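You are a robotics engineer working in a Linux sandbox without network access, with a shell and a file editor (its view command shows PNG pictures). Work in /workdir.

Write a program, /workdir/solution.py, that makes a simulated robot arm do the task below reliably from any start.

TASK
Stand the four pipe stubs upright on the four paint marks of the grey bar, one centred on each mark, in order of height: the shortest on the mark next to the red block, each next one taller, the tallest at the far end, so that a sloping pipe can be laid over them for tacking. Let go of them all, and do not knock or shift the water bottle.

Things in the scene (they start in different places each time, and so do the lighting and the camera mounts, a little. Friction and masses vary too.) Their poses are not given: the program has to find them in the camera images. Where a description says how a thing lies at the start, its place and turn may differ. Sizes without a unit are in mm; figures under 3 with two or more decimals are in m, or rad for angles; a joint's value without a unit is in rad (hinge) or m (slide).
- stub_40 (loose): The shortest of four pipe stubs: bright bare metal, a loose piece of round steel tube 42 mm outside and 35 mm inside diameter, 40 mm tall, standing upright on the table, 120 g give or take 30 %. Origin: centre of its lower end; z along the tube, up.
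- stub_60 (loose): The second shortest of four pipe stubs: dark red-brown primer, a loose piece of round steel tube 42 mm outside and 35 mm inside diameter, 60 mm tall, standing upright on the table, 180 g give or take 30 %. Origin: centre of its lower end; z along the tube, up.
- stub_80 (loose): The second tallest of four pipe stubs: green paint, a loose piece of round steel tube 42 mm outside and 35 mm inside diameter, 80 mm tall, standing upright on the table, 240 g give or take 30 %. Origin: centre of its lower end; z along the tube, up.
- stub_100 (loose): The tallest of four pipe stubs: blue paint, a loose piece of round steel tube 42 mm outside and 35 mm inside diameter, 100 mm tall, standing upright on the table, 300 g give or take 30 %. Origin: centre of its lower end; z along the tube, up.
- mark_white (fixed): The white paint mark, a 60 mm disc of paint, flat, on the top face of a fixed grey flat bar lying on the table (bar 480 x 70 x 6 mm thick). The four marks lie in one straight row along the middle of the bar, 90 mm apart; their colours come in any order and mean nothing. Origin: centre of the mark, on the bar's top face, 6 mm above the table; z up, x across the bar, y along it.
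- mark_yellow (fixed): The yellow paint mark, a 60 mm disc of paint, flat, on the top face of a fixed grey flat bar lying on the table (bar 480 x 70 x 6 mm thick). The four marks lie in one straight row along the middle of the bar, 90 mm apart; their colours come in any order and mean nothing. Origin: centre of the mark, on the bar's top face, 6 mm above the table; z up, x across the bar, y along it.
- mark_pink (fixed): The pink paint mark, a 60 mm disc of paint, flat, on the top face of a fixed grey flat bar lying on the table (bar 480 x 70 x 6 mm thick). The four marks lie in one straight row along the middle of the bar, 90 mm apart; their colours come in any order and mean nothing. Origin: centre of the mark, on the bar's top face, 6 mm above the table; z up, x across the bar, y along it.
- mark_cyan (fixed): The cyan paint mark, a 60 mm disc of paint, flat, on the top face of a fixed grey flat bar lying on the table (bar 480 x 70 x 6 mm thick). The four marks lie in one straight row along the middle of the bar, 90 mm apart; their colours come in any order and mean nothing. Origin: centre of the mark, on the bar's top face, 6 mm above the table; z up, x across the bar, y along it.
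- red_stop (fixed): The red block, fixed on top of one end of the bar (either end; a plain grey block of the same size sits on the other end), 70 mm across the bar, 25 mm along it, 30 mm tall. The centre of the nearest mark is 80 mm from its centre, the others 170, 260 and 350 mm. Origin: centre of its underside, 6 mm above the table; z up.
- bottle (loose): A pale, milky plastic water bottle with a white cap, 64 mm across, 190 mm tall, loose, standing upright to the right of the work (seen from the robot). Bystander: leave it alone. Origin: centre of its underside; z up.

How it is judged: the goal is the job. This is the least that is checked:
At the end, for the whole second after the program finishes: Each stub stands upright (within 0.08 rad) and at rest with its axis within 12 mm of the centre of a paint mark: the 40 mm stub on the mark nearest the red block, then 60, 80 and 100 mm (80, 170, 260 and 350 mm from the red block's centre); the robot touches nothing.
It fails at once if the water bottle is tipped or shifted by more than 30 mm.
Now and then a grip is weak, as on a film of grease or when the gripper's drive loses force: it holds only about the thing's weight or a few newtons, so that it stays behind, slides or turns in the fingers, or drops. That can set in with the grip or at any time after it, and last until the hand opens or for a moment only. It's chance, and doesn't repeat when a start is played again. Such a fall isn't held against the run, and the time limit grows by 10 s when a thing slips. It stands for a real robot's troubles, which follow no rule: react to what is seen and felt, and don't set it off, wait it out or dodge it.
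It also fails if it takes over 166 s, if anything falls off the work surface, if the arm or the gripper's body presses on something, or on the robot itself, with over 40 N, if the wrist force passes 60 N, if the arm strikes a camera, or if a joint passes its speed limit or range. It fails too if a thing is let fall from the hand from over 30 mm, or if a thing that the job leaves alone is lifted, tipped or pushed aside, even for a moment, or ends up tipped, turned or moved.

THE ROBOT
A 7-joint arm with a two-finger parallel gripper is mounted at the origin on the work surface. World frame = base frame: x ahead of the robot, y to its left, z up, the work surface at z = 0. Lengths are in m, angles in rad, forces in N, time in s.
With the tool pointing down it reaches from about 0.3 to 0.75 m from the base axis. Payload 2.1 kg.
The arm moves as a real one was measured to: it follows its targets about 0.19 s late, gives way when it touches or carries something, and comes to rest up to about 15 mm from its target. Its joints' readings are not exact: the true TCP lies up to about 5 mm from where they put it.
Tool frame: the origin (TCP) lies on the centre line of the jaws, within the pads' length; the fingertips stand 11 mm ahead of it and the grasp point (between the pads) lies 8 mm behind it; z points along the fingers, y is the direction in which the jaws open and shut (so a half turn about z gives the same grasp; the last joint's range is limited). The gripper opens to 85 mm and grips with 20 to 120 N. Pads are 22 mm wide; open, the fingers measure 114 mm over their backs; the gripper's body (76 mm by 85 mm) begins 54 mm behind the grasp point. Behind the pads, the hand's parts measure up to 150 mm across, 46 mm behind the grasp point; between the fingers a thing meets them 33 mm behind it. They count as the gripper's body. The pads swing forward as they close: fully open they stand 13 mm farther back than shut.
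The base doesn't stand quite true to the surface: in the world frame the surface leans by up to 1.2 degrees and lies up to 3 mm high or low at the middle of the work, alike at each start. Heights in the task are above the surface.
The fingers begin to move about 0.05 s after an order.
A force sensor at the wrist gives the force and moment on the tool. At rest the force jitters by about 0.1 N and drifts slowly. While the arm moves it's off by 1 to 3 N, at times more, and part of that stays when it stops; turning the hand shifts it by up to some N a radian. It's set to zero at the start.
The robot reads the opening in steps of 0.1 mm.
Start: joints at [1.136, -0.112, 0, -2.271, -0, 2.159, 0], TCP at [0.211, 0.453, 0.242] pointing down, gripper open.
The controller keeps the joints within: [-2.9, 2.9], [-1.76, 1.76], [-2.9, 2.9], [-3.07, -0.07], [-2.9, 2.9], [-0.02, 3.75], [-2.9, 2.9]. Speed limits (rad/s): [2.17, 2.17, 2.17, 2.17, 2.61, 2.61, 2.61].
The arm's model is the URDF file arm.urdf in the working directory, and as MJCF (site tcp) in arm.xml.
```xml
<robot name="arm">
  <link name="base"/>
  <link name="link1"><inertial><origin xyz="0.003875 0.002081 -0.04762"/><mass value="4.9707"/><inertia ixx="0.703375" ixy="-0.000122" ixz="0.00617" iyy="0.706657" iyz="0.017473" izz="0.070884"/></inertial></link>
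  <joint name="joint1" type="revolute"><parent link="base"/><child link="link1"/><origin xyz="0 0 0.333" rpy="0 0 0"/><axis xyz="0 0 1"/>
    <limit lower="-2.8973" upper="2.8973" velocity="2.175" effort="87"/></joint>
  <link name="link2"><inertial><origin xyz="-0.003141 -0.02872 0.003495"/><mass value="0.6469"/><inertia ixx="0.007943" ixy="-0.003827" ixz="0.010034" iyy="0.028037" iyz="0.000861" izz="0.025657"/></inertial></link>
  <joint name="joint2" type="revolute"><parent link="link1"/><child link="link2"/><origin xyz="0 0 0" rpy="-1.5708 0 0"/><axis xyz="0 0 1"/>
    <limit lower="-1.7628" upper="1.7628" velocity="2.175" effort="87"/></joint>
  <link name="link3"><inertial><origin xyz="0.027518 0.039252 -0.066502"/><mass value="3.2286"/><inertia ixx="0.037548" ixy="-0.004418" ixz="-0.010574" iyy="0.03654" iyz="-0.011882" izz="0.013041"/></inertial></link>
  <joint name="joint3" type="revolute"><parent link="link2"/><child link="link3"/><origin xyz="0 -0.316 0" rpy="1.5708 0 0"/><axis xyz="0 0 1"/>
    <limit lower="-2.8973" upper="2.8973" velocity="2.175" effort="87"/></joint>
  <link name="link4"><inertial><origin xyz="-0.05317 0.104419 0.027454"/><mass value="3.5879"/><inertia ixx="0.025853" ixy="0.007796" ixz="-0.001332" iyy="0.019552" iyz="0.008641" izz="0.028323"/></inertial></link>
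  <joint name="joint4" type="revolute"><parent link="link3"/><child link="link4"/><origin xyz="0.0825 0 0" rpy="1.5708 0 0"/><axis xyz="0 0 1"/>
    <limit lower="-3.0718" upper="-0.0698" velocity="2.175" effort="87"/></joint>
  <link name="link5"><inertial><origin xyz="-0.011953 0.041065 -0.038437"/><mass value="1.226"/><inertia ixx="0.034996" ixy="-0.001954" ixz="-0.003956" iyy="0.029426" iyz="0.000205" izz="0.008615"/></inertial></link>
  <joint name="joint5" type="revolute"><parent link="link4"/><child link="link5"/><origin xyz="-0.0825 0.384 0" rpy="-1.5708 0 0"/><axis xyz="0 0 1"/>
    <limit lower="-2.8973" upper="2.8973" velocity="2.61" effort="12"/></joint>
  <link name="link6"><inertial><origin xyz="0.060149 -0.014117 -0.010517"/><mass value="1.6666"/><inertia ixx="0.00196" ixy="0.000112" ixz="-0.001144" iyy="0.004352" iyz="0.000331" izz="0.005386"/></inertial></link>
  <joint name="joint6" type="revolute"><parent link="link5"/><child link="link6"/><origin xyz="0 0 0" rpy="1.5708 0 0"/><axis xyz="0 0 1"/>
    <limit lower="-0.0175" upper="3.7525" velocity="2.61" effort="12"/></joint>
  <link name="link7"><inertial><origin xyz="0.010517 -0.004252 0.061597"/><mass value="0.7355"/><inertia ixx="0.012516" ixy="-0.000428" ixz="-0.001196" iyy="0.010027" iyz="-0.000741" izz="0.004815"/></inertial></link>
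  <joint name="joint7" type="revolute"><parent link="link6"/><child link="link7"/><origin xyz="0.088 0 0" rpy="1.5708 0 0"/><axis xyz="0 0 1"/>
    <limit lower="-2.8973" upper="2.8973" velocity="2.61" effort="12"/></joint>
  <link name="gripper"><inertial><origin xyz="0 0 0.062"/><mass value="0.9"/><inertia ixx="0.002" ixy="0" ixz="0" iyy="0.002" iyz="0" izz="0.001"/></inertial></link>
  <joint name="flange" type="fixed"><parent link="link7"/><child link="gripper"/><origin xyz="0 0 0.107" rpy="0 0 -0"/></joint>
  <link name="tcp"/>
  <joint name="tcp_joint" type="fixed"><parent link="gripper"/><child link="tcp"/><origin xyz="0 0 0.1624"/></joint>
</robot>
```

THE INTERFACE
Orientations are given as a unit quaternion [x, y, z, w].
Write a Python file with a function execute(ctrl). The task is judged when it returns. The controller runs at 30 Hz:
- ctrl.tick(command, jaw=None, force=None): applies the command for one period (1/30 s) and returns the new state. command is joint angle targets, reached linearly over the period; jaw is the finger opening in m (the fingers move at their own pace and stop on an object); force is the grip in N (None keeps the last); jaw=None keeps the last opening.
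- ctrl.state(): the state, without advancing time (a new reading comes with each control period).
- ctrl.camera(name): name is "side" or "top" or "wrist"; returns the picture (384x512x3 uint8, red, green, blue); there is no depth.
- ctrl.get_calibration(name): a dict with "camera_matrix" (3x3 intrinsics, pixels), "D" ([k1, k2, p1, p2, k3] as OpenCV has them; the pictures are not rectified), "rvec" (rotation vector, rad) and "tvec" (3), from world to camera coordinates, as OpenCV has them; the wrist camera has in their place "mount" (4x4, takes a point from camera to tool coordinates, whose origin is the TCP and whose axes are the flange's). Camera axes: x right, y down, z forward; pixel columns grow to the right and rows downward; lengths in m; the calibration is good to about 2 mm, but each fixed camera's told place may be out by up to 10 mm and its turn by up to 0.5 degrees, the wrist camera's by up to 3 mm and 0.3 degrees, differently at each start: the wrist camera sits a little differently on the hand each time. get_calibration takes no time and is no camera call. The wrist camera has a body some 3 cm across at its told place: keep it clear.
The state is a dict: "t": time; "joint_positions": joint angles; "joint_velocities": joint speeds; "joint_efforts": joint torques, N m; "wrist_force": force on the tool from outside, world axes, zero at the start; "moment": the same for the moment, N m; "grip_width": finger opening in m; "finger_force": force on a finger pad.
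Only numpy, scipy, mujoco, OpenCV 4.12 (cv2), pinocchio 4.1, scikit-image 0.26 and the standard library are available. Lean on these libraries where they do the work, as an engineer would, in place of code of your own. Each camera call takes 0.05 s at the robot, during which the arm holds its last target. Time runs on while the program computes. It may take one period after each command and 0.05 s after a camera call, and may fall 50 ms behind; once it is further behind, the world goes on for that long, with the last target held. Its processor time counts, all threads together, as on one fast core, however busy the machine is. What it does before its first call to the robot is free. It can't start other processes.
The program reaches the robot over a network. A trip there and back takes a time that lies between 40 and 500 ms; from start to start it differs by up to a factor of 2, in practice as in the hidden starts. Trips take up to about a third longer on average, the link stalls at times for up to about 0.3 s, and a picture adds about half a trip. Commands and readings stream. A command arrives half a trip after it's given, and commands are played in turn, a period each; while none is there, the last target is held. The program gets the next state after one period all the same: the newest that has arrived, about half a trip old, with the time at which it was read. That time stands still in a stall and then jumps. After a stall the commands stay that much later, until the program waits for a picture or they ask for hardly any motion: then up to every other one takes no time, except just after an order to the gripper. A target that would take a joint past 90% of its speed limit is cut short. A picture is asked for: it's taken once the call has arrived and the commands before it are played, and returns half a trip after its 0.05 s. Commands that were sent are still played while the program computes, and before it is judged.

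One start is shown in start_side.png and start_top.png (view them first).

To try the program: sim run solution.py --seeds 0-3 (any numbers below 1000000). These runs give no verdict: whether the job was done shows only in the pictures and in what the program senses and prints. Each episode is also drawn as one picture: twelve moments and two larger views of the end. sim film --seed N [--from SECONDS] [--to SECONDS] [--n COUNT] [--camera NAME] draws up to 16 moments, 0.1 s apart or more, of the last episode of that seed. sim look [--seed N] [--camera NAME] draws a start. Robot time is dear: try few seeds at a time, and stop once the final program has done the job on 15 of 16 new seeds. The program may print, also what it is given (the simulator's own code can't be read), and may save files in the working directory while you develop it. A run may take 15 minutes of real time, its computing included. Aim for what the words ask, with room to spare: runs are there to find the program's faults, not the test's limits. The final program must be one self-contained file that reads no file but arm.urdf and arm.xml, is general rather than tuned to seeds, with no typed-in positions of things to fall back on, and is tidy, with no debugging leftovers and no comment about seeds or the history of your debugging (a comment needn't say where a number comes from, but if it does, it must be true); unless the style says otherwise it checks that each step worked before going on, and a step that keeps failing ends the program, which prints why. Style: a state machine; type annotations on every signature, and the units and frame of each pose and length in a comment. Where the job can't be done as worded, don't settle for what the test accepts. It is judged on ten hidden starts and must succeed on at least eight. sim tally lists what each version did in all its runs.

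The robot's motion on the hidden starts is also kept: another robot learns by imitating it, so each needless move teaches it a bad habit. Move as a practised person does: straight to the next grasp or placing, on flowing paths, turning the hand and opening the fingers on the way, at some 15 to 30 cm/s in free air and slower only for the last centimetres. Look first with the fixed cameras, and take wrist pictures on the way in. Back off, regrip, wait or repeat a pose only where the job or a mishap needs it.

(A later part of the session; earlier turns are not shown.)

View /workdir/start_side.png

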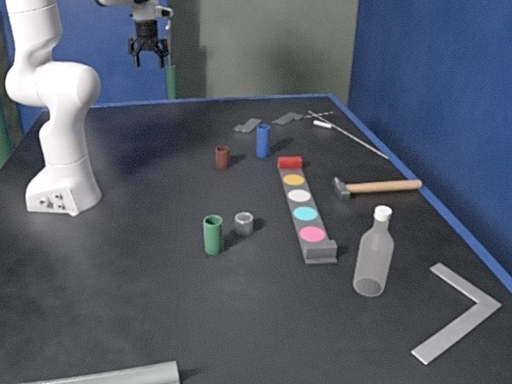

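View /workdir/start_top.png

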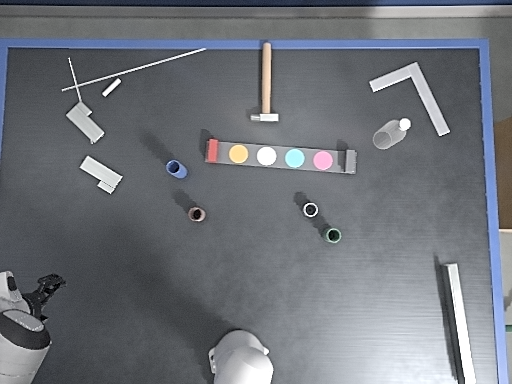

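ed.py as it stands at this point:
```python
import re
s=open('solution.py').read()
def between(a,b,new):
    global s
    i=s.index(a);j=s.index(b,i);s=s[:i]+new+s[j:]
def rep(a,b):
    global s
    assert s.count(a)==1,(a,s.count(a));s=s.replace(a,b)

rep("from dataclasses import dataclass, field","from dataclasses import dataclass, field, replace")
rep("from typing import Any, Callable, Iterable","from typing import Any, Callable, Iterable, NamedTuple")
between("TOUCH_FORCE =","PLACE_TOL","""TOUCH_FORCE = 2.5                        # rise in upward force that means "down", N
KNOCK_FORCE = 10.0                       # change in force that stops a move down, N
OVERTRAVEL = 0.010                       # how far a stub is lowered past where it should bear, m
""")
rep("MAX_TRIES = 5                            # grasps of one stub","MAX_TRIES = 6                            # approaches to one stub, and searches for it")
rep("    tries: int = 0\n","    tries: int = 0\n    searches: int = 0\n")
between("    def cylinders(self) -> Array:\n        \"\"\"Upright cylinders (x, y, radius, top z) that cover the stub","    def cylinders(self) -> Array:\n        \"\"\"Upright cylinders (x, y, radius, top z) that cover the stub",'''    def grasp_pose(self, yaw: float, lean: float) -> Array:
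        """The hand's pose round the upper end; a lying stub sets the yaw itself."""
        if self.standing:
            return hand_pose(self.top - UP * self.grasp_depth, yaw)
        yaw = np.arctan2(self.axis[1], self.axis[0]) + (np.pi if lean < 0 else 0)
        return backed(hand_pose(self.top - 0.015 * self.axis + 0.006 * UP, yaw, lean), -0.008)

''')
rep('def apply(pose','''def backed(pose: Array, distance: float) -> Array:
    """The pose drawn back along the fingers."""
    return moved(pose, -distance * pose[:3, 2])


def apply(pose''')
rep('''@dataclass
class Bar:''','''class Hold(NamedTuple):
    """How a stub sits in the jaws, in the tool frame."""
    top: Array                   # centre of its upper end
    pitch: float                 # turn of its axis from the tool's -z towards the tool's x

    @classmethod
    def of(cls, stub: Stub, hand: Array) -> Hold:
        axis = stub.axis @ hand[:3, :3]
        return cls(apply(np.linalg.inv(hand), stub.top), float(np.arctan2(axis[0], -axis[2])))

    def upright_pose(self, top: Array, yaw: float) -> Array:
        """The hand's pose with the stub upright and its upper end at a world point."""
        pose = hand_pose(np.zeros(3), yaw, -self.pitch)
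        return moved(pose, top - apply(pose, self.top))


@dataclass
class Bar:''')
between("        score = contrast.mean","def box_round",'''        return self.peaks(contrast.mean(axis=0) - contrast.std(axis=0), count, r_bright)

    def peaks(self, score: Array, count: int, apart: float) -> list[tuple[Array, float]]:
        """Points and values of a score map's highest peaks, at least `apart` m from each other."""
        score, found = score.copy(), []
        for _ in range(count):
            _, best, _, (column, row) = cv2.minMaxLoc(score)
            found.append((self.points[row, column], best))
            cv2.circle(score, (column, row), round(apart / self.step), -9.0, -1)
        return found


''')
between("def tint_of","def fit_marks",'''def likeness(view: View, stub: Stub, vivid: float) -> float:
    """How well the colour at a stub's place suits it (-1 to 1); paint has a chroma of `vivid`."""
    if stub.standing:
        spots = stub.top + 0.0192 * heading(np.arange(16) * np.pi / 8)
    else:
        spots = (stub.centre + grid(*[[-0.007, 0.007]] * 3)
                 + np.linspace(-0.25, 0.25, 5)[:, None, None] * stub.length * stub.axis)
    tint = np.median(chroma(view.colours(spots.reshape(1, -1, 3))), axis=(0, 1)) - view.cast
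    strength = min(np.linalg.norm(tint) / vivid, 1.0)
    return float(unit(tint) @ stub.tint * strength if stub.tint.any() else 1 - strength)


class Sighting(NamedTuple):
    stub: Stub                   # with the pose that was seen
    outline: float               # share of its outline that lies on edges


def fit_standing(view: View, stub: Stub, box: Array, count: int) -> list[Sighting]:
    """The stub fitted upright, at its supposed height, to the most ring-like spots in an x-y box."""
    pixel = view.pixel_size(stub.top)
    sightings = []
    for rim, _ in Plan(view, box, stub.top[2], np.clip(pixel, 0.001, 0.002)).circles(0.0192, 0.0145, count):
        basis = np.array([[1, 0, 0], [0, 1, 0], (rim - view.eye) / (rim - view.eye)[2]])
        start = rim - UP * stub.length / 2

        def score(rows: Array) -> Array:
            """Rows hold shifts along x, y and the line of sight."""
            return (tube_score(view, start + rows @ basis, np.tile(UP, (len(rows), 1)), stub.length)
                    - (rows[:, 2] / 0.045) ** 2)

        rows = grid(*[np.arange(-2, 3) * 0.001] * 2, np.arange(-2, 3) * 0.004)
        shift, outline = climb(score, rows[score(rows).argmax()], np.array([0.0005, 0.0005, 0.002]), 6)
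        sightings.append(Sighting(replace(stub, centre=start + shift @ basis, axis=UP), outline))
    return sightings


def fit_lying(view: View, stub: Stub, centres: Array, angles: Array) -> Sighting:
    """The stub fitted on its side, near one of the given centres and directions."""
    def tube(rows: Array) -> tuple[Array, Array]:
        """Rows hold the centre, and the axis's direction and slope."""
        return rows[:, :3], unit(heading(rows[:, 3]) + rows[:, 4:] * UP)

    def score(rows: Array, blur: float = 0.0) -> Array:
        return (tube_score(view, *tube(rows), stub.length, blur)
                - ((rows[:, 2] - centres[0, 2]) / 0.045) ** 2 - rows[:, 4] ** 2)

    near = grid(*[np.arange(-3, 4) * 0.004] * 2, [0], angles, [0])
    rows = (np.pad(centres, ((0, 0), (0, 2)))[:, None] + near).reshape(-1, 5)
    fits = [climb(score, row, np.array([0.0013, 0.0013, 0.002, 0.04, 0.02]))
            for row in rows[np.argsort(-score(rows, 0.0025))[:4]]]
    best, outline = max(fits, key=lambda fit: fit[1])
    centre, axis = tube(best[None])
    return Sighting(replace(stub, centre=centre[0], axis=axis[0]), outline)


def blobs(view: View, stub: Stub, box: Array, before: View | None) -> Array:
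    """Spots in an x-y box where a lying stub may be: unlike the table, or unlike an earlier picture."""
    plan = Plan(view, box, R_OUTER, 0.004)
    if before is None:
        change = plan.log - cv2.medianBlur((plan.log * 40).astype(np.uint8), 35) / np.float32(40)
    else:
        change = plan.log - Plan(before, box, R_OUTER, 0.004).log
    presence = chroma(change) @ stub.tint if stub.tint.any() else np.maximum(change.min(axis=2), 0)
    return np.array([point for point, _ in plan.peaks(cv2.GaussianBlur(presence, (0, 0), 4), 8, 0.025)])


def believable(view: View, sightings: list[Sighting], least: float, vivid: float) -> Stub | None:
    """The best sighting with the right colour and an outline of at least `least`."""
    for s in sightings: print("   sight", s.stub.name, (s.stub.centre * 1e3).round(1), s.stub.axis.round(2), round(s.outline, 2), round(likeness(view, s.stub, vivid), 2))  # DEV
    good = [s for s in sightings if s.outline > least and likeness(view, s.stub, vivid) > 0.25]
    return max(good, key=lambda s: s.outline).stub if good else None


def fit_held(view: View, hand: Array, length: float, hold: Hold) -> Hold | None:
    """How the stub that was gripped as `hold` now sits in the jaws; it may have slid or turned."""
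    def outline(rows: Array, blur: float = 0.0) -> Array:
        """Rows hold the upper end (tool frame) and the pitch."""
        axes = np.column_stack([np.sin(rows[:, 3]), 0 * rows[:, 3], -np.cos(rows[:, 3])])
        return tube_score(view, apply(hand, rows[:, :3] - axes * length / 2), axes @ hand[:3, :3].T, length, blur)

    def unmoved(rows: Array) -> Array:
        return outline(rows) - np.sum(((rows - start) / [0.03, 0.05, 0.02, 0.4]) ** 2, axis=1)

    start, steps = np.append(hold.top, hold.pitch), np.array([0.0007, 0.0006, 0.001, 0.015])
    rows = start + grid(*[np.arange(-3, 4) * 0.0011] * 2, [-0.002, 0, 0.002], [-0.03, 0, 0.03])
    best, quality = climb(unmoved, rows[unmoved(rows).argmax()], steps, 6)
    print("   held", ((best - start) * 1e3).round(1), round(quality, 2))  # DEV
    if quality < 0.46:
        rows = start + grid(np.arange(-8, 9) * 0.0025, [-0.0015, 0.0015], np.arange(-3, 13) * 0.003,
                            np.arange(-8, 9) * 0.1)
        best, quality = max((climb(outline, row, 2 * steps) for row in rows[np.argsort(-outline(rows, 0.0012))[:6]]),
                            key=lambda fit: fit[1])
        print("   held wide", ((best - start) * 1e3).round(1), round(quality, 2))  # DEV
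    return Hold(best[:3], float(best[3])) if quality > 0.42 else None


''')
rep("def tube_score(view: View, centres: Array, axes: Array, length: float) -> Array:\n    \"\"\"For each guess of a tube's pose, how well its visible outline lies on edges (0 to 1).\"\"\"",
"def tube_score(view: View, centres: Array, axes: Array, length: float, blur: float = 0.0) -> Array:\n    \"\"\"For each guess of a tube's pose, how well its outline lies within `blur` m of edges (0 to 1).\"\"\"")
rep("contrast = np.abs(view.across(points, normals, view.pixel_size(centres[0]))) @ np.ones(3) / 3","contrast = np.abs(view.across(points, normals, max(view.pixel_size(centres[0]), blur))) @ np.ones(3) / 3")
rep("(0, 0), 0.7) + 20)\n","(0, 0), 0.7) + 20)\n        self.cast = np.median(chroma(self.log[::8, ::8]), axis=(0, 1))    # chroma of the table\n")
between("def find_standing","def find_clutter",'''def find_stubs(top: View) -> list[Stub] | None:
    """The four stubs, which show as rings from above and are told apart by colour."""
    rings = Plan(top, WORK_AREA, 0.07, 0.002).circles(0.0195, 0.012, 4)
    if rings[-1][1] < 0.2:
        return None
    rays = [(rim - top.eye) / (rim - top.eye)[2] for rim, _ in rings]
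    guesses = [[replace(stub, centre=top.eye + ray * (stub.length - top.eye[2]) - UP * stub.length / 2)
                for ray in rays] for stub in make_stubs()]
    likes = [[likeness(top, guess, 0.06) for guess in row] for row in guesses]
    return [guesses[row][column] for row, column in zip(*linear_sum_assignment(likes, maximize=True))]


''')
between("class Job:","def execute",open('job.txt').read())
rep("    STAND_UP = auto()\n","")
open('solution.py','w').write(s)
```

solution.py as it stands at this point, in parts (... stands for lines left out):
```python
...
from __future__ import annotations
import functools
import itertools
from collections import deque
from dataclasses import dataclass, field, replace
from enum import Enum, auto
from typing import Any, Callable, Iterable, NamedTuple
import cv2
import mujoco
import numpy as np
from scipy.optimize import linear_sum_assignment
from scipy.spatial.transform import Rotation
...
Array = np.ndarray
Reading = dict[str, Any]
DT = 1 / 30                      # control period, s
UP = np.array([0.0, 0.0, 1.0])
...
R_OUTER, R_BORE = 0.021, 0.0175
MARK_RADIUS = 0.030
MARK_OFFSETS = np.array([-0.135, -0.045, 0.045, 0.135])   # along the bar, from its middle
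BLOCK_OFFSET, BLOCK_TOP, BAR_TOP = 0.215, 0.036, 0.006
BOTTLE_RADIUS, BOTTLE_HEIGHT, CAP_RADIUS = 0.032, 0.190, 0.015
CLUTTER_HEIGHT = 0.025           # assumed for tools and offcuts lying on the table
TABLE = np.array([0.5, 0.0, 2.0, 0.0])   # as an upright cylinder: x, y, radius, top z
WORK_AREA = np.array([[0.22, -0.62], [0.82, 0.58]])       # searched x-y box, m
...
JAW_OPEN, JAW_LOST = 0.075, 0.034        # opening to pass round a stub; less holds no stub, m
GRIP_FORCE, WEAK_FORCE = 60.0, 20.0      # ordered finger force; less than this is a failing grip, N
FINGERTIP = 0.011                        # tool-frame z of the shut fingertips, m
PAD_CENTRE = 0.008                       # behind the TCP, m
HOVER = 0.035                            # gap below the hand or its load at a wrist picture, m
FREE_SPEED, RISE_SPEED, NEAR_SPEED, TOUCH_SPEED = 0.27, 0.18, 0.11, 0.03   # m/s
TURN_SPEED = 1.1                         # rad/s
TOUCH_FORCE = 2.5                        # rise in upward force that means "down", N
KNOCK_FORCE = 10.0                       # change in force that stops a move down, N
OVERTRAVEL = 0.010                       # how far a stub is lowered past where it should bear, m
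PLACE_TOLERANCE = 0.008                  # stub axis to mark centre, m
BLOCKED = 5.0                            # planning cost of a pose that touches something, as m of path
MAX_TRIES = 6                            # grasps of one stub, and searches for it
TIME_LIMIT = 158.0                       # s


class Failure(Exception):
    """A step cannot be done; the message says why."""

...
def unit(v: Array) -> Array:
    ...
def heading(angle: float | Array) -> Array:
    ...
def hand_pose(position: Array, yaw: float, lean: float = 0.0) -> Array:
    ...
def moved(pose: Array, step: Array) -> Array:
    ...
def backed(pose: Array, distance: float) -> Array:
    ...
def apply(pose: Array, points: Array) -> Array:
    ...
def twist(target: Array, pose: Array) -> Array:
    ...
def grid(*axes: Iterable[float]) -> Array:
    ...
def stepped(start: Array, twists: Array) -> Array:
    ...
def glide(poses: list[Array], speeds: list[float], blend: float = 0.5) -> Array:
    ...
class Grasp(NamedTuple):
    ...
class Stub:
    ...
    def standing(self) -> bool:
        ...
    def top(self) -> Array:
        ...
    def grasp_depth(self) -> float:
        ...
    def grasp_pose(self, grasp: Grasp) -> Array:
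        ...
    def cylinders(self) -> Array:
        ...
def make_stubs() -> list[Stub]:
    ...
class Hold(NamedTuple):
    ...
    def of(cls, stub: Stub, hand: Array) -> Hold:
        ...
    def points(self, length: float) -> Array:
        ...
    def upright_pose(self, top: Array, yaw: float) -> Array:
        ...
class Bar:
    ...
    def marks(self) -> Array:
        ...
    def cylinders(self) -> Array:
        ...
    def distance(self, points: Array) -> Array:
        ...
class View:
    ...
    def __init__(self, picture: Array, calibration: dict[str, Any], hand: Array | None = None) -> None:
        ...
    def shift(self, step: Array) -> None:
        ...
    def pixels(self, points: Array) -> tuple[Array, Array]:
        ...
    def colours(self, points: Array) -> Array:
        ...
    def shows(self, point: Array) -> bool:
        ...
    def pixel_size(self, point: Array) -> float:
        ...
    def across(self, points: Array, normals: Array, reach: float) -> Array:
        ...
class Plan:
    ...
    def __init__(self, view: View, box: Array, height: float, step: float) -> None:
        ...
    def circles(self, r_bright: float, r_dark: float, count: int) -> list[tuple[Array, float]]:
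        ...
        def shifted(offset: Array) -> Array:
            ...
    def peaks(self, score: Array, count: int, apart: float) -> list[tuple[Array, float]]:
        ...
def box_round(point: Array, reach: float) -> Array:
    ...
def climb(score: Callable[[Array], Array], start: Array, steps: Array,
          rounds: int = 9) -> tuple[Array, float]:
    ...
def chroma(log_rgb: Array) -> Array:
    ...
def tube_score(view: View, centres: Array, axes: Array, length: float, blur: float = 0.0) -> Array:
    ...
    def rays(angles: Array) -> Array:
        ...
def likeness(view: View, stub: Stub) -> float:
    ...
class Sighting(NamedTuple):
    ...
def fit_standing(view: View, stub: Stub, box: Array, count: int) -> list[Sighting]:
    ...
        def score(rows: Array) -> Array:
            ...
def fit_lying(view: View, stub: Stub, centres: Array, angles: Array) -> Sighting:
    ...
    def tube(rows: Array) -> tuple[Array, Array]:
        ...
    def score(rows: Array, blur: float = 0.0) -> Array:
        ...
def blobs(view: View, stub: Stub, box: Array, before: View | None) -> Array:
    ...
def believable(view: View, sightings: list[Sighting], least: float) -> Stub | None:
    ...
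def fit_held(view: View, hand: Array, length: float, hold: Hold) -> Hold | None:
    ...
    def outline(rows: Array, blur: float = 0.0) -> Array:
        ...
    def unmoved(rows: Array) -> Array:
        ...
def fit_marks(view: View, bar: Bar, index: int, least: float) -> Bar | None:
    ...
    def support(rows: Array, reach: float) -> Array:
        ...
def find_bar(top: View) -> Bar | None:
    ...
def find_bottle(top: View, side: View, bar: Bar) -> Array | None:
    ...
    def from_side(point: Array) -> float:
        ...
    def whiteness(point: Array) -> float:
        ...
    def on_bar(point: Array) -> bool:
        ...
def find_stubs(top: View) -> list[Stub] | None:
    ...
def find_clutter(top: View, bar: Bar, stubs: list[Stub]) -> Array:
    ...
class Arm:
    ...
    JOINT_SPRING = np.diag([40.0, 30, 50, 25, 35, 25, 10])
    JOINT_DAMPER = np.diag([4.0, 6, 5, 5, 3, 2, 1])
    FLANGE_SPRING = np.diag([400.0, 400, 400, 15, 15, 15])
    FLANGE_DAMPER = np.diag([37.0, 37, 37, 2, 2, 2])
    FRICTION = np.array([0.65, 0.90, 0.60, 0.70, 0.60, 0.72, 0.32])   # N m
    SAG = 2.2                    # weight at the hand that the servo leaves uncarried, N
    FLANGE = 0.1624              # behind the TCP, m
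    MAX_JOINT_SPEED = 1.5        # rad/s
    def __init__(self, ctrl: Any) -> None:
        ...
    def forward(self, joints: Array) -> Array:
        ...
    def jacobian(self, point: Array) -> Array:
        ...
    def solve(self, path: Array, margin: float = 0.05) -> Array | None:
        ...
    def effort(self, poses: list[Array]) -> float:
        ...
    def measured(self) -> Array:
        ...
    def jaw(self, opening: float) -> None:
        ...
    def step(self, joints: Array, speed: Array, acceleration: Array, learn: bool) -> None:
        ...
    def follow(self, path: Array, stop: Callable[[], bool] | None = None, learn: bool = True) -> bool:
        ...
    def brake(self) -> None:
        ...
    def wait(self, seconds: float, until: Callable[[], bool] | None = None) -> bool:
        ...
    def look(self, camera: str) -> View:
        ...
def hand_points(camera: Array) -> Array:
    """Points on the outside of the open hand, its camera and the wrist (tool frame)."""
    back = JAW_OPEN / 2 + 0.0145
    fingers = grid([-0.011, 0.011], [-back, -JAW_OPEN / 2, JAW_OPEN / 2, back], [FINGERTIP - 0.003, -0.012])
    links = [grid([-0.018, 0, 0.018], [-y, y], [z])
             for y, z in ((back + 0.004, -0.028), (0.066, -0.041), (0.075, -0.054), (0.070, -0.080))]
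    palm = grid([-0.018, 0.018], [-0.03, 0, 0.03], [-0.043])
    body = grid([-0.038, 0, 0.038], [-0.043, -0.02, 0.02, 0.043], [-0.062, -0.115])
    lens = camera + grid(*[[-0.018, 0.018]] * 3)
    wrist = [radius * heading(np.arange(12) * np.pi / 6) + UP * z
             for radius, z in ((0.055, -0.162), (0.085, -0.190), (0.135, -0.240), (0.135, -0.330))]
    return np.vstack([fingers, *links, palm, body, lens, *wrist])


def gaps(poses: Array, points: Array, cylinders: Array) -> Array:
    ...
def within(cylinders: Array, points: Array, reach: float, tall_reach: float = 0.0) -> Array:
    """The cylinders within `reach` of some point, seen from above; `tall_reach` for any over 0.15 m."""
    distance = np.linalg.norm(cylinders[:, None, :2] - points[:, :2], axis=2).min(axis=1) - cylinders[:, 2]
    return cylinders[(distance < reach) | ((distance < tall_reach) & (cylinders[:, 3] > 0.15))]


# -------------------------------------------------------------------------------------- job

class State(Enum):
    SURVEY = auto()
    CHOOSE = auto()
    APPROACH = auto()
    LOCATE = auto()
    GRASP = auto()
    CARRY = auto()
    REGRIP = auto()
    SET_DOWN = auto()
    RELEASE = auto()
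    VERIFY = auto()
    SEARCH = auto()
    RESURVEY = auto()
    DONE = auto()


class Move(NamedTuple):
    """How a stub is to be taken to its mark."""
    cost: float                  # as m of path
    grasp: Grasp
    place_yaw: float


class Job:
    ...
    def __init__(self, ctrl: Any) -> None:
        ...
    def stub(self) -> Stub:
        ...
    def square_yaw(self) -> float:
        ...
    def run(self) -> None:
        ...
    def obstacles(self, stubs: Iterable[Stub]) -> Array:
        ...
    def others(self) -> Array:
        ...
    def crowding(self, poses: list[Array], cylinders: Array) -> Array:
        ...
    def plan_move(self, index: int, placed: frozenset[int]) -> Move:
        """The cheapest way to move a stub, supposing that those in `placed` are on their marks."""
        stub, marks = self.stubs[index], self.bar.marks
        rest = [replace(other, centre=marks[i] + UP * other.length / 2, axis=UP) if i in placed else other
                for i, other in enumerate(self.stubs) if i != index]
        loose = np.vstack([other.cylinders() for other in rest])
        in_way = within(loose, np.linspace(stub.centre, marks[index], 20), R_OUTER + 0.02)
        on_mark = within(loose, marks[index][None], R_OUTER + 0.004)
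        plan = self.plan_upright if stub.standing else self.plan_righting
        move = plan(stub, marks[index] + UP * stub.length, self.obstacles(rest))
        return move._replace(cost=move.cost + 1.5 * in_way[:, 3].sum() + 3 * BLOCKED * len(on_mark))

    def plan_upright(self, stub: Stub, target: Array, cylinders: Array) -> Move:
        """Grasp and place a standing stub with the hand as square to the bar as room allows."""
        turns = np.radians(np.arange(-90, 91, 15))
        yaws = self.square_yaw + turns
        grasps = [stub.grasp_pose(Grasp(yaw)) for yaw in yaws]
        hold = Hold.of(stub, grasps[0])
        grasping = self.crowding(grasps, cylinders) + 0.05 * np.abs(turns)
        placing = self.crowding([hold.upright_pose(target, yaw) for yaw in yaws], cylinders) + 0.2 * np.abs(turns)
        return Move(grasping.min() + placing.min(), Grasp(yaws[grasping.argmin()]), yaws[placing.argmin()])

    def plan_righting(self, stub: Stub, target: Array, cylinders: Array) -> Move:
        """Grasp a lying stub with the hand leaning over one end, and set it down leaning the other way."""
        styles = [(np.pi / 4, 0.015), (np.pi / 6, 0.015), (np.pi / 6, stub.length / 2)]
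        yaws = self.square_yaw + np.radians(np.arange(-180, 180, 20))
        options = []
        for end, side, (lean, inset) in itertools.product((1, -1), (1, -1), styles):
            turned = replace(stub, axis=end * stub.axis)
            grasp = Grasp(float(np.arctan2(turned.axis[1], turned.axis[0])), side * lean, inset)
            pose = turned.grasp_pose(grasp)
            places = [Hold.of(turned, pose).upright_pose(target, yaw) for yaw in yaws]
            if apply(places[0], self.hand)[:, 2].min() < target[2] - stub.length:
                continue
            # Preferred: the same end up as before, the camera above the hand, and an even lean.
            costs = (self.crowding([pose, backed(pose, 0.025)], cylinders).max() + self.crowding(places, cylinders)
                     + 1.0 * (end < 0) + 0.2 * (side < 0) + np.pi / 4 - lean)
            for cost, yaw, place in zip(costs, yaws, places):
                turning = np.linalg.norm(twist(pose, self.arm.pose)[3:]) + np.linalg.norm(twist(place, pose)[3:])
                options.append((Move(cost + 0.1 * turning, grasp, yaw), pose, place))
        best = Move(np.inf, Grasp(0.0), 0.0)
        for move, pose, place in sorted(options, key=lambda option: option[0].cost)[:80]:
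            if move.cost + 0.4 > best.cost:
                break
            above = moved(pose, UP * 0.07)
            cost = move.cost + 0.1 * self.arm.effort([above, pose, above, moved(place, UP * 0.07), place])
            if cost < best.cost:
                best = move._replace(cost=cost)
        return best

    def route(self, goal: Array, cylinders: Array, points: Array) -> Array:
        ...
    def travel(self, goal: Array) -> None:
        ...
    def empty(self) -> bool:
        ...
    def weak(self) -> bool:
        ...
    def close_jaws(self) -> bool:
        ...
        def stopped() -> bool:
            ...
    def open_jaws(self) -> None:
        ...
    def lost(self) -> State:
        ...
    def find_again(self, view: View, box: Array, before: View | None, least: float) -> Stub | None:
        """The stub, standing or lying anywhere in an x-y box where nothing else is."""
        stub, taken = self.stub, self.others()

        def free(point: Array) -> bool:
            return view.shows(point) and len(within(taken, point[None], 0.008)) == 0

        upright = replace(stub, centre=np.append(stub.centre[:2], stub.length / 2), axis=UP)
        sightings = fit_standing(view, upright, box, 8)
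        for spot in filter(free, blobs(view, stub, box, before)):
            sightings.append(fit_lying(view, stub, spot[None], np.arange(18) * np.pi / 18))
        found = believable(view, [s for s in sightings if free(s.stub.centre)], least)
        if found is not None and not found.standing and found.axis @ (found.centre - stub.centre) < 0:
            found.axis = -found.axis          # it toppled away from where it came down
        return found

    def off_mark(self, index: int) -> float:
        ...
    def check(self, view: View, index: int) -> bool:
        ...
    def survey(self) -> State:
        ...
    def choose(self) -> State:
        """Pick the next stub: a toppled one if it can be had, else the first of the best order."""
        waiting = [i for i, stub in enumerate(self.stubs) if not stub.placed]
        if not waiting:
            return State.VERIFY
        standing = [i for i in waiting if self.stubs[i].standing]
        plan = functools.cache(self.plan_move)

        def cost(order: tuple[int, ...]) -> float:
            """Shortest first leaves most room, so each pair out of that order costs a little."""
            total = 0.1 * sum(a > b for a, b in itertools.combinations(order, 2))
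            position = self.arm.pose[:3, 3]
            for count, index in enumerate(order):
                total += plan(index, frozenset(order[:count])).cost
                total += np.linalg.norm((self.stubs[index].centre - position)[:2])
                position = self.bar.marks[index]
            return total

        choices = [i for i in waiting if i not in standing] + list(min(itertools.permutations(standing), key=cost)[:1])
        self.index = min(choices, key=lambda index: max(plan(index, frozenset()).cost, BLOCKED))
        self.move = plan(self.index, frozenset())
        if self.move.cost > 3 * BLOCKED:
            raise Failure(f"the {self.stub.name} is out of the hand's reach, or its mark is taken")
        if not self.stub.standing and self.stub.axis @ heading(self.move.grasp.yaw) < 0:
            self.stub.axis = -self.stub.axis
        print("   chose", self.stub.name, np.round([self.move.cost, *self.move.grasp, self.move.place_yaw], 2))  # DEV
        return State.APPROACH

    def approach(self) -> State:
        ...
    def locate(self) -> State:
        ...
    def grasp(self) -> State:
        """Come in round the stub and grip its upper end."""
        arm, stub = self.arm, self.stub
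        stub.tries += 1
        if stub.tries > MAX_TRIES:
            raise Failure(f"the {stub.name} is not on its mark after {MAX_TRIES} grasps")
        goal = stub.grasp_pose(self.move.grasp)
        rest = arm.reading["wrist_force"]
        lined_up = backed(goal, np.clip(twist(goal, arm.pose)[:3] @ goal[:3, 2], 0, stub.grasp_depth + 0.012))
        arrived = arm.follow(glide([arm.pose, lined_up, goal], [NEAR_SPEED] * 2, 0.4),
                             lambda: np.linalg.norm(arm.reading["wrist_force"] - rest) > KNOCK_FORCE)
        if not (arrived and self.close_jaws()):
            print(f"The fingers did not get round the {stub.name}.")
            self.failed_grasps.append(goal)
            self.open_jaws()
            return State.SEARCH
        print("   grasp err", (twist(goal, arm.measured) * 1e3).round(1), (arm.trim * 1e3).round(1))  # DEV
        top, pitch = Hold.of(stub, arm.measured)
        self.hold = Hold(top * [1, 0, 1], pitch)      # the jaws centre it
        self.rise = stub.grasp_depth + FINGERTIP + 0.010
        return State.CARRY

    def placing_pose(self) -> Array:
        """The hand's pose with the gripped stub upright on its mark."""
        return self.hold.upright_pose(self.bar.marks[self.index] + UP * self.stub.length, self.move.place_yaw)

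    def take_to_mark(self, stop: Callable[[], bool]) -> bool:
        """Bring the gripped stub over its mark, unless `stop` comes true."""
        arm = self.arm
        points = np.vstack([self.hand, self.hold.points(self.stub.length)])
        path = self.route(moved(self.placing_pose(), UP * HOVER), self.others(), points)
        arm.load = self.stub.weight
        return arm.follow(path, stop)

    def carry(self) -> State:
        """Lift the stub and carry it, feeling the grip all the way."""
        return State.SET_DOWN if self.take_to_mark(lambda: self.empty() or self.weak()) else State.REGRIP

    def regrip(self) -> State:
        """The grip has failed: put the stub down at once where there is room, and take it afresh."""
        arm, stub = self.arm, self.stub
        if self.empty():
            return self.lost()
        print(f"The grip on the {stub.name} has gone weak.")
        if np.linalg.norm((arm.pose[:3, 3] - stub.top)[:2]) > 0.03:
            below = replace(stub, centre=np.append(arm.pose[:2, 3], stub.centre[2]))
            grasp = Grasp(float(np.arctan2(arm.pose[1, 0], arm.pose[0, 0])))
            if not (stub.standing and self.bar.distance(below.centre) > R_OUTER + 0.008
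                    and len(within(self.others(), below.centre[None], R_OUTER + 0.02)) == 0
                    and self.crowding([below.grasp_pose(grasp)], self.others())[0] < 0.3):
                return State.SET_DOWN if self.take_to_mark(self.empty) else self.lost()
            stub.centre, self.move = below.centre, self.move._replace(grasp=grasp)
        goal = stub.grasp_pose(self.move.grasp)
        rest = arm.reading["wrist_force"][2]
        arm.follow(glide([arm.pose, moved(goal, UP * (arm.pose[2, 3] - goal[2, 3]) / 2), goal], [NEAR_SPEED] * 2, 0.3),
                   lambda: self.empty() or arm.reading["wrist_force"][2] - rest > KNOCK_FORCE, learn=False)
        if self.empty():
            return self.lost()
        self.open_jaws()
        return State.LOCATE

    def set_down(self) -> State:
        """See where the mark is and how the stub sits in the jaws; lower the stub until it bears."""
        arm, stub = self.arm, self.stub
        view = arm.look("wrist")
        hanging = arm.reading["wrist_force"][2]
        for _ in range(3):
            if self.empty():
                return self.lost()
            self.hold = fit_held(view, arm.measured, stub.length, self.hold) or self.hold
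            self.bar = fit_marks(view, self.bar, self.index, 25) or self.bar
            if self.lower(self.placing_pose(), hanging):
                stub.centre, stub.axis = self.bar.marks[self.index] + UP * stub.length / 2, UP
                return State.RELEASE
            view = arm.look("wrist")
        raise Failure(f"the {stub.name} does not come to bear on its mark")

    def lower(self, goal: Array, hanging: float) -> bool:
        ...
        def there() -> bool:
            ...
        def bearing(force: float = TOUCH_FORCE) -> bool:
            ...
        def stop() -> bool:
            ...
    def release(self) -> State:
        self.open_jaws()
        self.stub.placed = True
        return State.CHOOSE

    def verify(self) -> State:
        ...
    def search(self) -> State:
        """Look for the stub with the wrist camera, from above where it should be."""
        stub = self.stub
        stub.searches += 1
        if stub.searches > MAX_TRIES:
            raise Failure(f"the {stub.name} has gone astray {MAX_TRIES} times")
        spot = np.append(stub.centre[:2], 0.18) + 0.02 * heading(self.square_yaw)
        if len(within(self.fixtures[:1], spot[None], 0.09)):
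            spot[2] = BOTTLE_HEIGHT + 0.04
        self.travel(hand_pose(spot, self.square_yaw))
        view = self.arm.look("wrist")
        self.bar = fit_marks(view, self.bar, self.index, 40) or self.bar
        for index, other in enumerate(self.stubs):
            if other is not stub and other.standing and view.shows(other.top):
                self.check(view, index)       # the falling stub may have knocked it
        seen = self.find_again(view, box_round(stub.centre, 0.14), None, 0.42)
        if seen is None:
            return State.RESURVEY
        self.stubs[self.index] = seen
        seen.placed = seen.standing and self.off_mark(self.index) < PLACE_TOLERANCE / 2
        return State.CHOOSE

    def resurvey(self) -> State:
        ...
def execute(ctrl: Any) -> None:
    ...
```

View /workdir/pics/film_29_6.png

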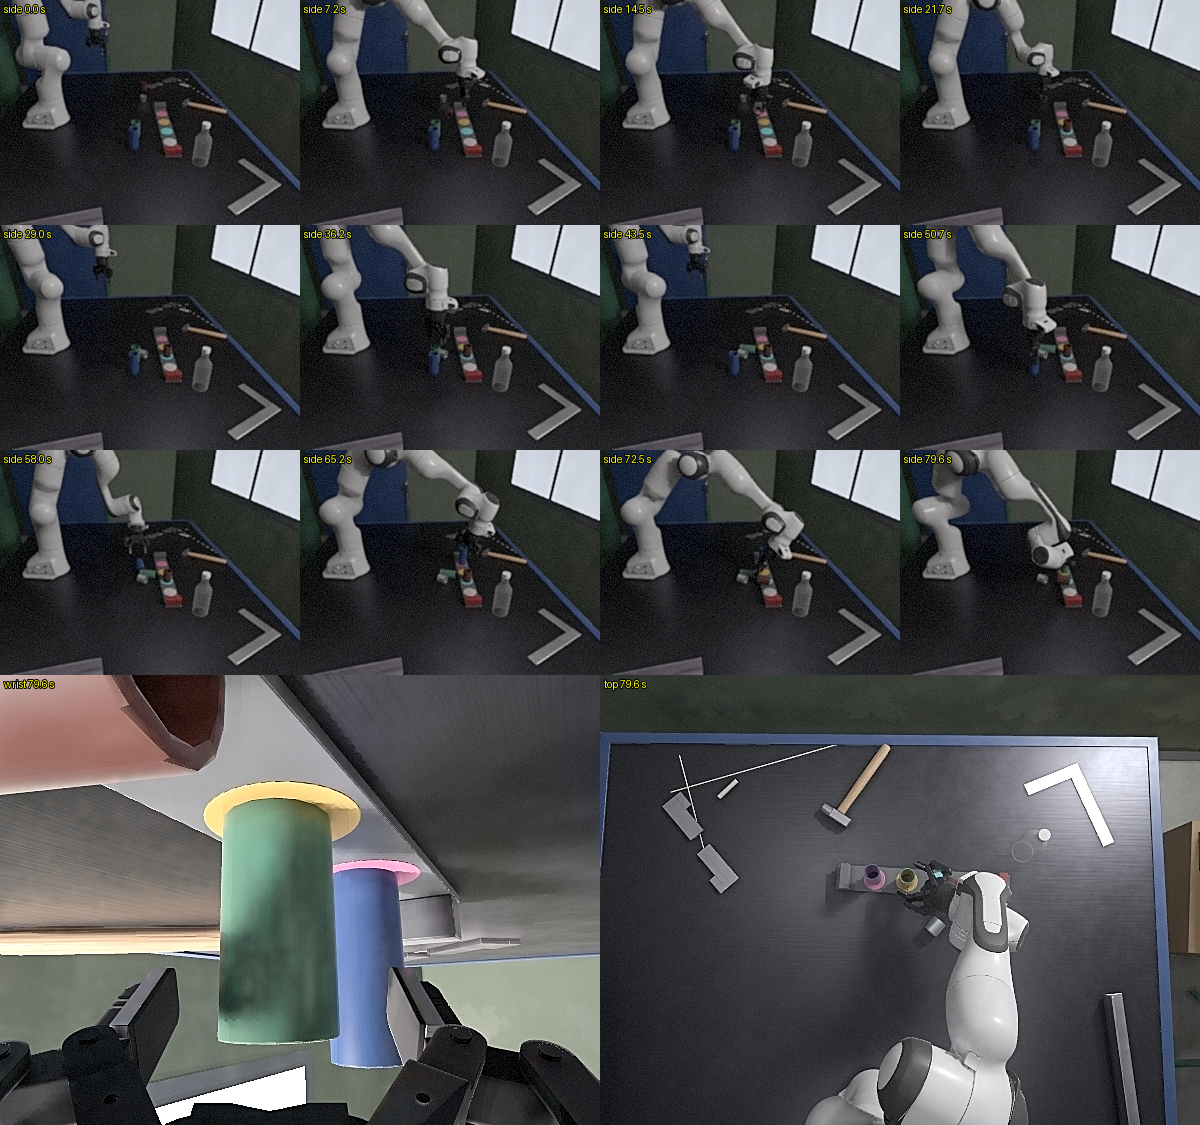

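```bash
cd /workdir; cat > ed6.py <<'E'
exec(open('ed.py').read().split('rep("from data')[0])
rep("[-0.062, -0.115])","[-0.062, -0.088, -0.115, -0.140])")
rep("    lens = camera + grid(*[[-0.018, 0.018]] * 3)\n","    lens = camera + grid([-0.020, 0, 0.020], [-0.020, 0.020], [-0.020, 0.020])\n")
rep("    place_yaw: float\n","    place_yaw: float\n    spot: Array | None = None    # where on the table to stand it first, if not straight on its mark\n")
rep('''    """How a stub is to be taken to its mark."""''','''    """How a stub is to be picked up and set down."""''')
between("        plan = self.plan_upright if","    def plan_upright",'''        cylinders = self.obstacles(rest)
        plan = self.plan_upright if stub.standing else self.plan_righting
        move = plan(stub, marks[index] + UP * stub.length, cylinders)
        move = move._replace(cost=move.cost + 1.5 * in_way[:, 3].sum() + 3 * BLOCKED * len(on_mark))
        if stub.standing or move.cost < DETOUR:
            return move
        spot = self.free_spot(stub, cylinders)
        detour = self.plan_righting(stub, spot + UP * stub.length, cylinders)
        return min(move, detour._replace(cost=detour.cost + DETOUR / 2, spot=spot), key=lambda m: m.cost)

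    def free_spot(self, stub: Stub, cylinders: Array) -> Array:
        """A roomy point of the table near a stub, in the middle of the arm's reach."""
        spots = np.array([radius * heading(angle) for radius, angle in
                          grid(np.linspace(0.42, 0.58, 5), np.linspace(-0.8, 0.8, 25))])
        room = (np.linalg.norm(spots[:, None, :2] - cylinders[:, :2], axis=2) - cylinders[:, 2]).min(axis=1)
        room = np.minimum(np.minimum(room, 2 * self.bar.distance(spots)), 0.15)
        return spots[np.argmax(room - 0.1 * np.linalg.norm(spots - stub.centre, axis=1))]

''')
rep("MAX_TRIES = ","DETOUR = 2.4                             # planning cost above which a toppled stub is first stood aside\nMAX_TRIES = ")
rep('''            cost = move.cost + 0.1 * self.arm.effort([above, pose, above, moved(place, UP * 0.07), place])''',
'''            cost = move.cost + 0.08 * self.arm.effort([above, pose, above, moved(place, UP * 0.07), place,
                                                       hand_pose(target + UP * 0.07, self.square_yaw)])''')
rep('''        if self.move.cost > 3 * BLOCKED:
''','''        if self.move.cost > 3 * BLOCKED:
            if self.arm.pose[2, 2] > -0.99:
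                return State.SEARCH           # more may be in reach once the hand is upright
''')
between("    def placing_pose","    def take_to_mark",'''    @property
    def destination(self) -> Array:
        """Where the centre of the stub's lower end is to go."""
        return self.bar.marks[self.index] if self.move.spot is None else self.move.spot

    def placing_pose(self) -> Array:
        """The hand's pose with the gripped stub upright at its destination."""
        return self.hold.upright_pose(self.destination + UP * self.stub.length, self.move.place_yaw)

''')
s=s.replace("take_to_mark","deliver").replace("Bring the gripped stub over its mark, unless","Bring the gripped stub over its destination, unless")
rep("            self.bar = fit_marks(view, self.bar, self.index, 25) or self.bar\n","            if self.move.spot is None:\n                self.bar = fit_marks(view, self.bar, self.index, 25) or self.bar\n")
rep("stub.centre, stub.axis = self.bar.marks[self.index] + UP * stub.length / 2, UP","stub.centre, stub.axis = self.destination + UP * stub.length / 2, UP")
rep("self.stub.placed = True","self.stub.placed = self.move.spot is None")
rep("does not come to bear on its mark","does not come to bear where it should")
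rep('''            self.open_jaws()
            return State.SEARCH
        print("   grasp err"''','''            self.open_jaws()
            return State.RESURVEY if arrived and not stub.standing else State.SEARCH
        print("   grasp err"''')
rep('''        found = believable(view, [s for s in sightings if free(s.stub.centre)], least)
''','''        # Paint marks and tools can mimic an outline, so a sighting near the expected place is preferred.
        found = believable(view, [
            Sighting(seen, outline - 0.6 * min(np.linalg.norm((seen.centre - stub.centre)[:2]), 0.1))
            for seen, outline in sightings if free(seen.centre)], least)
''')
rep("None, 0.42)","None, 0.40)")
open('solution.py','w').write(s)
E
python3 ed6.py; sed -i 's/take_to_mark/deliver/g' drop.txt
(cat solution.py; echo "DROP=(1,2,3);FRAC=.4;BLIND=();TILT=0"; cat drop.txt wrap.txt) > dev.py; sim run dev.py --seeds 6,7,10 > o.txt; grep -v -e caps -e RELEASE -e CHOOSE -e 'grip 0' -e 'grasp err' -e route -e LOCATE -e GRASP -e sight -e REGRIP -e APPROACH -e SET_DOWN o.txt
```

```text
seed 6: ran (79.85 s, 3.47 s of it while the program computed)
  peaks (forces smoothed over 0.04 s; joint_speed as a share of its limit): {'wrist_N': 7.4, 'joint_speed': 0.64}
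  printed:
    0.00 SURVEY 40 mm stub
       chose 60 mm stub [ 0.09  0.48  0.    0.   -0.04]
    4.56 CARRY 60 mm stub
    The 60 mm stub slipped out of the hand.
    6.72 SEARCH 60 mm stub
       marks [  1.9 -13.9   7.    6.4] 51.7
       chose 60 mm stub [1.24 0.03 0.52 0.02 1.01]
    The fingers did not get round the 60 mm stub.
    12.62 RESURVEY 60 mm stub
    16.14 SEARCH 60 mm stub
       marks [ -0.7   1.8   0.4 -12.1] 28.0
       chose 60 mm stub [ 1.24 -0.4   0.52  0.03 -1.78]
    The 60 mm stub is not where it was.
    21.54 SEARCH 60 mm stub
       marks [-3.9  2.3  1.3  5.7] 21.8
       chose 60 mm stub [ 0.1  -0.82  0.    0.   -0.04]
    26.81 CARRY 60 mm stub
       held [  2.3  -0.3  -1.8 -15.2] 0.43
       held wide [  -0.3   -0.7    0.  -514.3] 0.69
       marks [-6.6 -0.6 -2.6  4.3] 91.0
       down True [-0.  -2.1  2.9 -6.2  3.1  3. ] 2.8
       chose 40 mm stub [ 0.29 -0.03  0.    0.   -0.82]
    35.43 CARRY 40 mm stub
       held [ 0.7 -0.6 -2.3 -9.3] 0.61
       marks [-2.1 -1.2  0.  -4.8] 60.4
       down True [-0.1  0.8  1.7  1.3 -0.7 -0.7] 0.9
       chose 80 mm stub [ 0.09  1.01  0.    0.   -0.04]
    44.96 CARRY 80 mm stub
    The 80 mm stub slipped out of the hand.
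    46.62 SEARCH 80 mm stub
       marks [3.4 0.6 0.6 1.8] 101.5
       chose 60 mm stub [ 0.02  0.23  0.    0.   -0.04]
    51.12 CARRY 60 mm stub
       held [ -0.2  -0.4  -2.  -19.6] 0.65
       marks [-2.1  1.1 -1.4  0.2] 76.5
       down True [ 0.2 -1.   1.  -5.   2.3 -1. ] 2.3
       chose 80 mm stub [ 0.02 -0.04  0.    0.   -0.04]
    56.98 CARRY 80 mm stub
       held [ -0.3  -0.6  -0.3 -25.5] 0.66
       marks [ 1.9  0.   0.9 -0.7] 69.9
       down True [-0.4 -0.6  1.6 -2.   0.7  0.8] 1.3
       chose 100 mm stub [ 0.15 -0.04  0.    0.   -0.04]
    63.49 CARRY 100 mm stub
    The 100 mm stub slipped out of the hand.
    65.29 SEARCH 100 mm stub
       marks [1.1 0.2 1.6 2.1] 82.0
       chose 100 mm stub [0.88 1.53 0.79 0.02 1.71]
    71.24 CARRY 100 mm stub
       held [ -0.5  -0.7   0.2 -15. ] 0.67
       marks [ 2.9 -0.3  1.7 -8.1] 20.5
       down True [ 1.  -1.9  5.3  4.9  1.8 -0.5] 1.7
    75.49 VERIFY 100 mm stub
       marks [-0.6 -2.7 -1.7 -4. ] 81.7
    The 40 mm stub stands 1.8 mm from its mark's centre.
    The 60 mm stub stands 1.0 mm from its mark's centre.
    The 80 mm stub stands 0.8 mm from its mark's centre.
    The 100 mm stub stands 5.4 mm from its mark's centre.
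    log 801ee
seed 7: ran (72.73 s, 2.29 s of it while the program computed)
  peaks (forces smoothed over 0.04 s; joint_speed as a share of its limit): {'wrist_N': 7.16, 'joint_speed': 0.58}
  printed:
    0.00 SURVEY 40 mm stub
       chose 60 mm stub [ 0.06 -0.1   0.    0.   -0.1 ]
    4.58 CARRY 60 mm stub
    The 60 mm stub slipped out of the hand.
    6.51 SEARCH 60 mm stub
       marks [ 3.3 -9.5  6.9  6.2] 92.2
       chose 40 mm stub [ 0.14 -0.36  0.    0.   -0.09]
    11.10 CARRY 40 mm stub
       held [ -0.9   1.1  -2.7 -37.6] 0.65
       marks [-0.9  0.7 -2.4  0.4] 56.7
       down True [ 1.   0.9  2.4  3.4 -0.6  0.3] -0.0
       chose 60 mm stub [ 0.02 -0.09  0.    0.   -0.09]
    17.69 CARRY 60 mm stub
       held [ -0.4   1.3  -0.4 -36.9] 0.63
       marks [-2.  -0.4 -0.6  0.8] 71.9
       down True [ 2.2  0.6  1.3  8.9 -0.1 -3.5] 1.6
       chose 80 mm stub [ 0.02 -0.09  0.    0.   -0.09]
    25.43 CARRY 80 mm stub
    The 80 mm stub slipped out of the hand.
    27.39 SEARCH 80 mm stub
       marks [-3.5 -3.5 -0.4 -6.6] 64.9
       chose 80 mm stub [ 1.28 -3.    0.79  0.02 -0.8 ]
    34.67 CARRY 80 mm stub
       held [ -1.4   1.6   1.2 -22.2] 0.71
       marks [-0.9  6.2  2.6 19.1] 52.8
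       down True [-0.2  2.4  3.1  2.6  5.7  7. ] 1.7
       chose 100 mm stub [ 0.02 -0.08  0.    0.   -0.08]
    44.96 CARRY 100 mm stub
    The 100 mm stub slipped out of the hand.
    46.45 SEARCH 100 mm stub
       marks [  1.3  -7.9  -2.3 -13.7] 62.1
       chose 100 mm stub [ 2.04 -2.61 -0.79  0.02  1.3 ]
    54.33 CARRY 100 mm stub
       held [  2.2   0.9   0.9 -46.6] 0.7
       marks [ 0.2  7.2 -0.9 10.4] 30.2
       down True [-0.3  1.1  1.2  8.3  0.7 -1.6] 1.1
       chose 80 mm stub [ 0.27  0.7   0.    0.   -1.13]
    64.61 CARRY 80 mm stub
       held [  0.1   1.5  -2.3 -16.6] 0.66
       marks [  0.8  -6.2   1.7 -17. ] 46.0
       down True [  1.3   0.3   2.7   4.4  -0.7 -13.4] 0.9
    69.03 VERIFY 80 mm stub
       marks [ 3.6 -1.5 -0.4  4.2] 81.9
    The 40 mm stub stands 0.2 mm from its mark's centre.
    The 60 mm stub stands 2.2 mm from its mark's centre.
    The 80 mm stub stands 1.9 mm from its mark's centre.
    The 100 mm stub stands 1.2 mm from its mark's centre.
    log 5af7f
seed 10: ran (75.28 s, 2.06 s of it while the program computed)
  peaks (forces smoothed over 0.04 s; joint_speed as a share of its limit): {'wrist_N': 7.16, 'joint_speed': 0.65}
  printed:
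    0.00 SURVEY 40 mm stub
       chose 60 mm stub [ 0.06 -0.15  0.    0.   -0.15]
    4.60 CARRY 60 mm stub
    The 60 mm stub slipped out of the hand.
    6.78 SEARCH 60 mm stub
       marks [  9.1 -10.5   4.7  23.5] 90.8
       chose 40 mm stub [ 0.39  0.66  0.    0.   -0.13]
    12.04 CARRY 40 mm stub
       held [  0.5   2.3  -2.7 -23.9] 0.59
       marks [-6.7 -0.9 -4.8  0.3] 66.5
       down True [ 0.2  0.4  1.   3.4 -1.5 -3.2] 0.5
       chose 100 mm stub [ 0.   -0.12  0.    0.   -0.12]
    19.93 CARRY 100 mm stub
    The 100 mm stub slipped out of the hand.
    21.82 SEARCH 100 mm stub
       marks [3.8 0.1 1.4 0.8] 110.9
       chose 100 mm stub [ 0.   -0.12  0.    0.   -0.12]
    26.59 CARRY 100 mm stub
       held [ -0.1   2.3  -0.5 -25.5] 0.61
       marks [2.4 1.8 0.6 0.7] 66.1
       down True [-0.1 -0.7  2.9 -2.2 -0.3  1.7] 4.6
       chose 60 mm stub [ 0.   -0.12  0.    0.   -0.12]
    33.64 CARRY 60 mm stub
       held [  0.7   2.5   1.  -24.4] 0.61
       marks [-4.6 -0.2 -2.  -0.7] 81.5
       down True [ 1.3  0.2  1.2  3.9 -1.3 -2.8] 0.9
       chose 80 mm stub [ 0.21 -0.12  0.    0.    0.92]
    40.63 CARRY 80 mm stub
    The 80 mm stub slipped out of the hand.
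    42.27 SEARCH 80 mm stub
       marks [ 3.3 -1.   2.4 -3.1] 85.2
       chose 80 mm stub [ 3.35  2.91 -0.52  0.02  1.27]
    51.27 CARRY 80 mm stub
       held [ 1.4  2.2  0.3 16.1] 0.67
       down True [-0.6 -0.9  5.5 -0.4  3.3 -1. ] 3.2
       chose 60 mm stub [ 0.04  0.66  0.    0.   -0.13]
    61.66 CARRY 60 mm stub
       held [  0.3   2.4  -2.2 -23.1] 0.59
       marks [-2.8  0.8 -2.   2.1] 80.5
       down True [ 1.   0.3  1.6  5.3 -0.6  0.1] 2.3
       chose 80 mm stub [ 0.17 -0.13  0.    0.   -0.91]
    68.60 CARRY 80 mm stub
       held [  0.2   2.3  -1.3 -23.2] 0.61
       marks [-0.6 -0.6  1.1 -1.5] 54.4
       down True [ 0.4  0.6  1.7  4.9 -1.9 -0.6] 0.4
    71.88 VERIFY 80 mm stub
       marks [ 3.1 -2.5  0.  -0.8] 86.0
    The 40 mm stub stands 2.1 mm from its mark's centre.
    The 60 mm stub stands 1.7 mm from its mark's centre.
    The 80 mm stub stands 1.0 mm from its mark's centre.
    The 100 mm stub stands 2.2 mm from its mark's centre.
    log 8edf6
seed 6 drawn, picture: /workdir/pics/film_32_6.png
seed 7 drawn, picture: /workdir/pics/film_32_7.png
seed 10 drawn, picture: /workdir/pics/film_32_10.png
3 run
```

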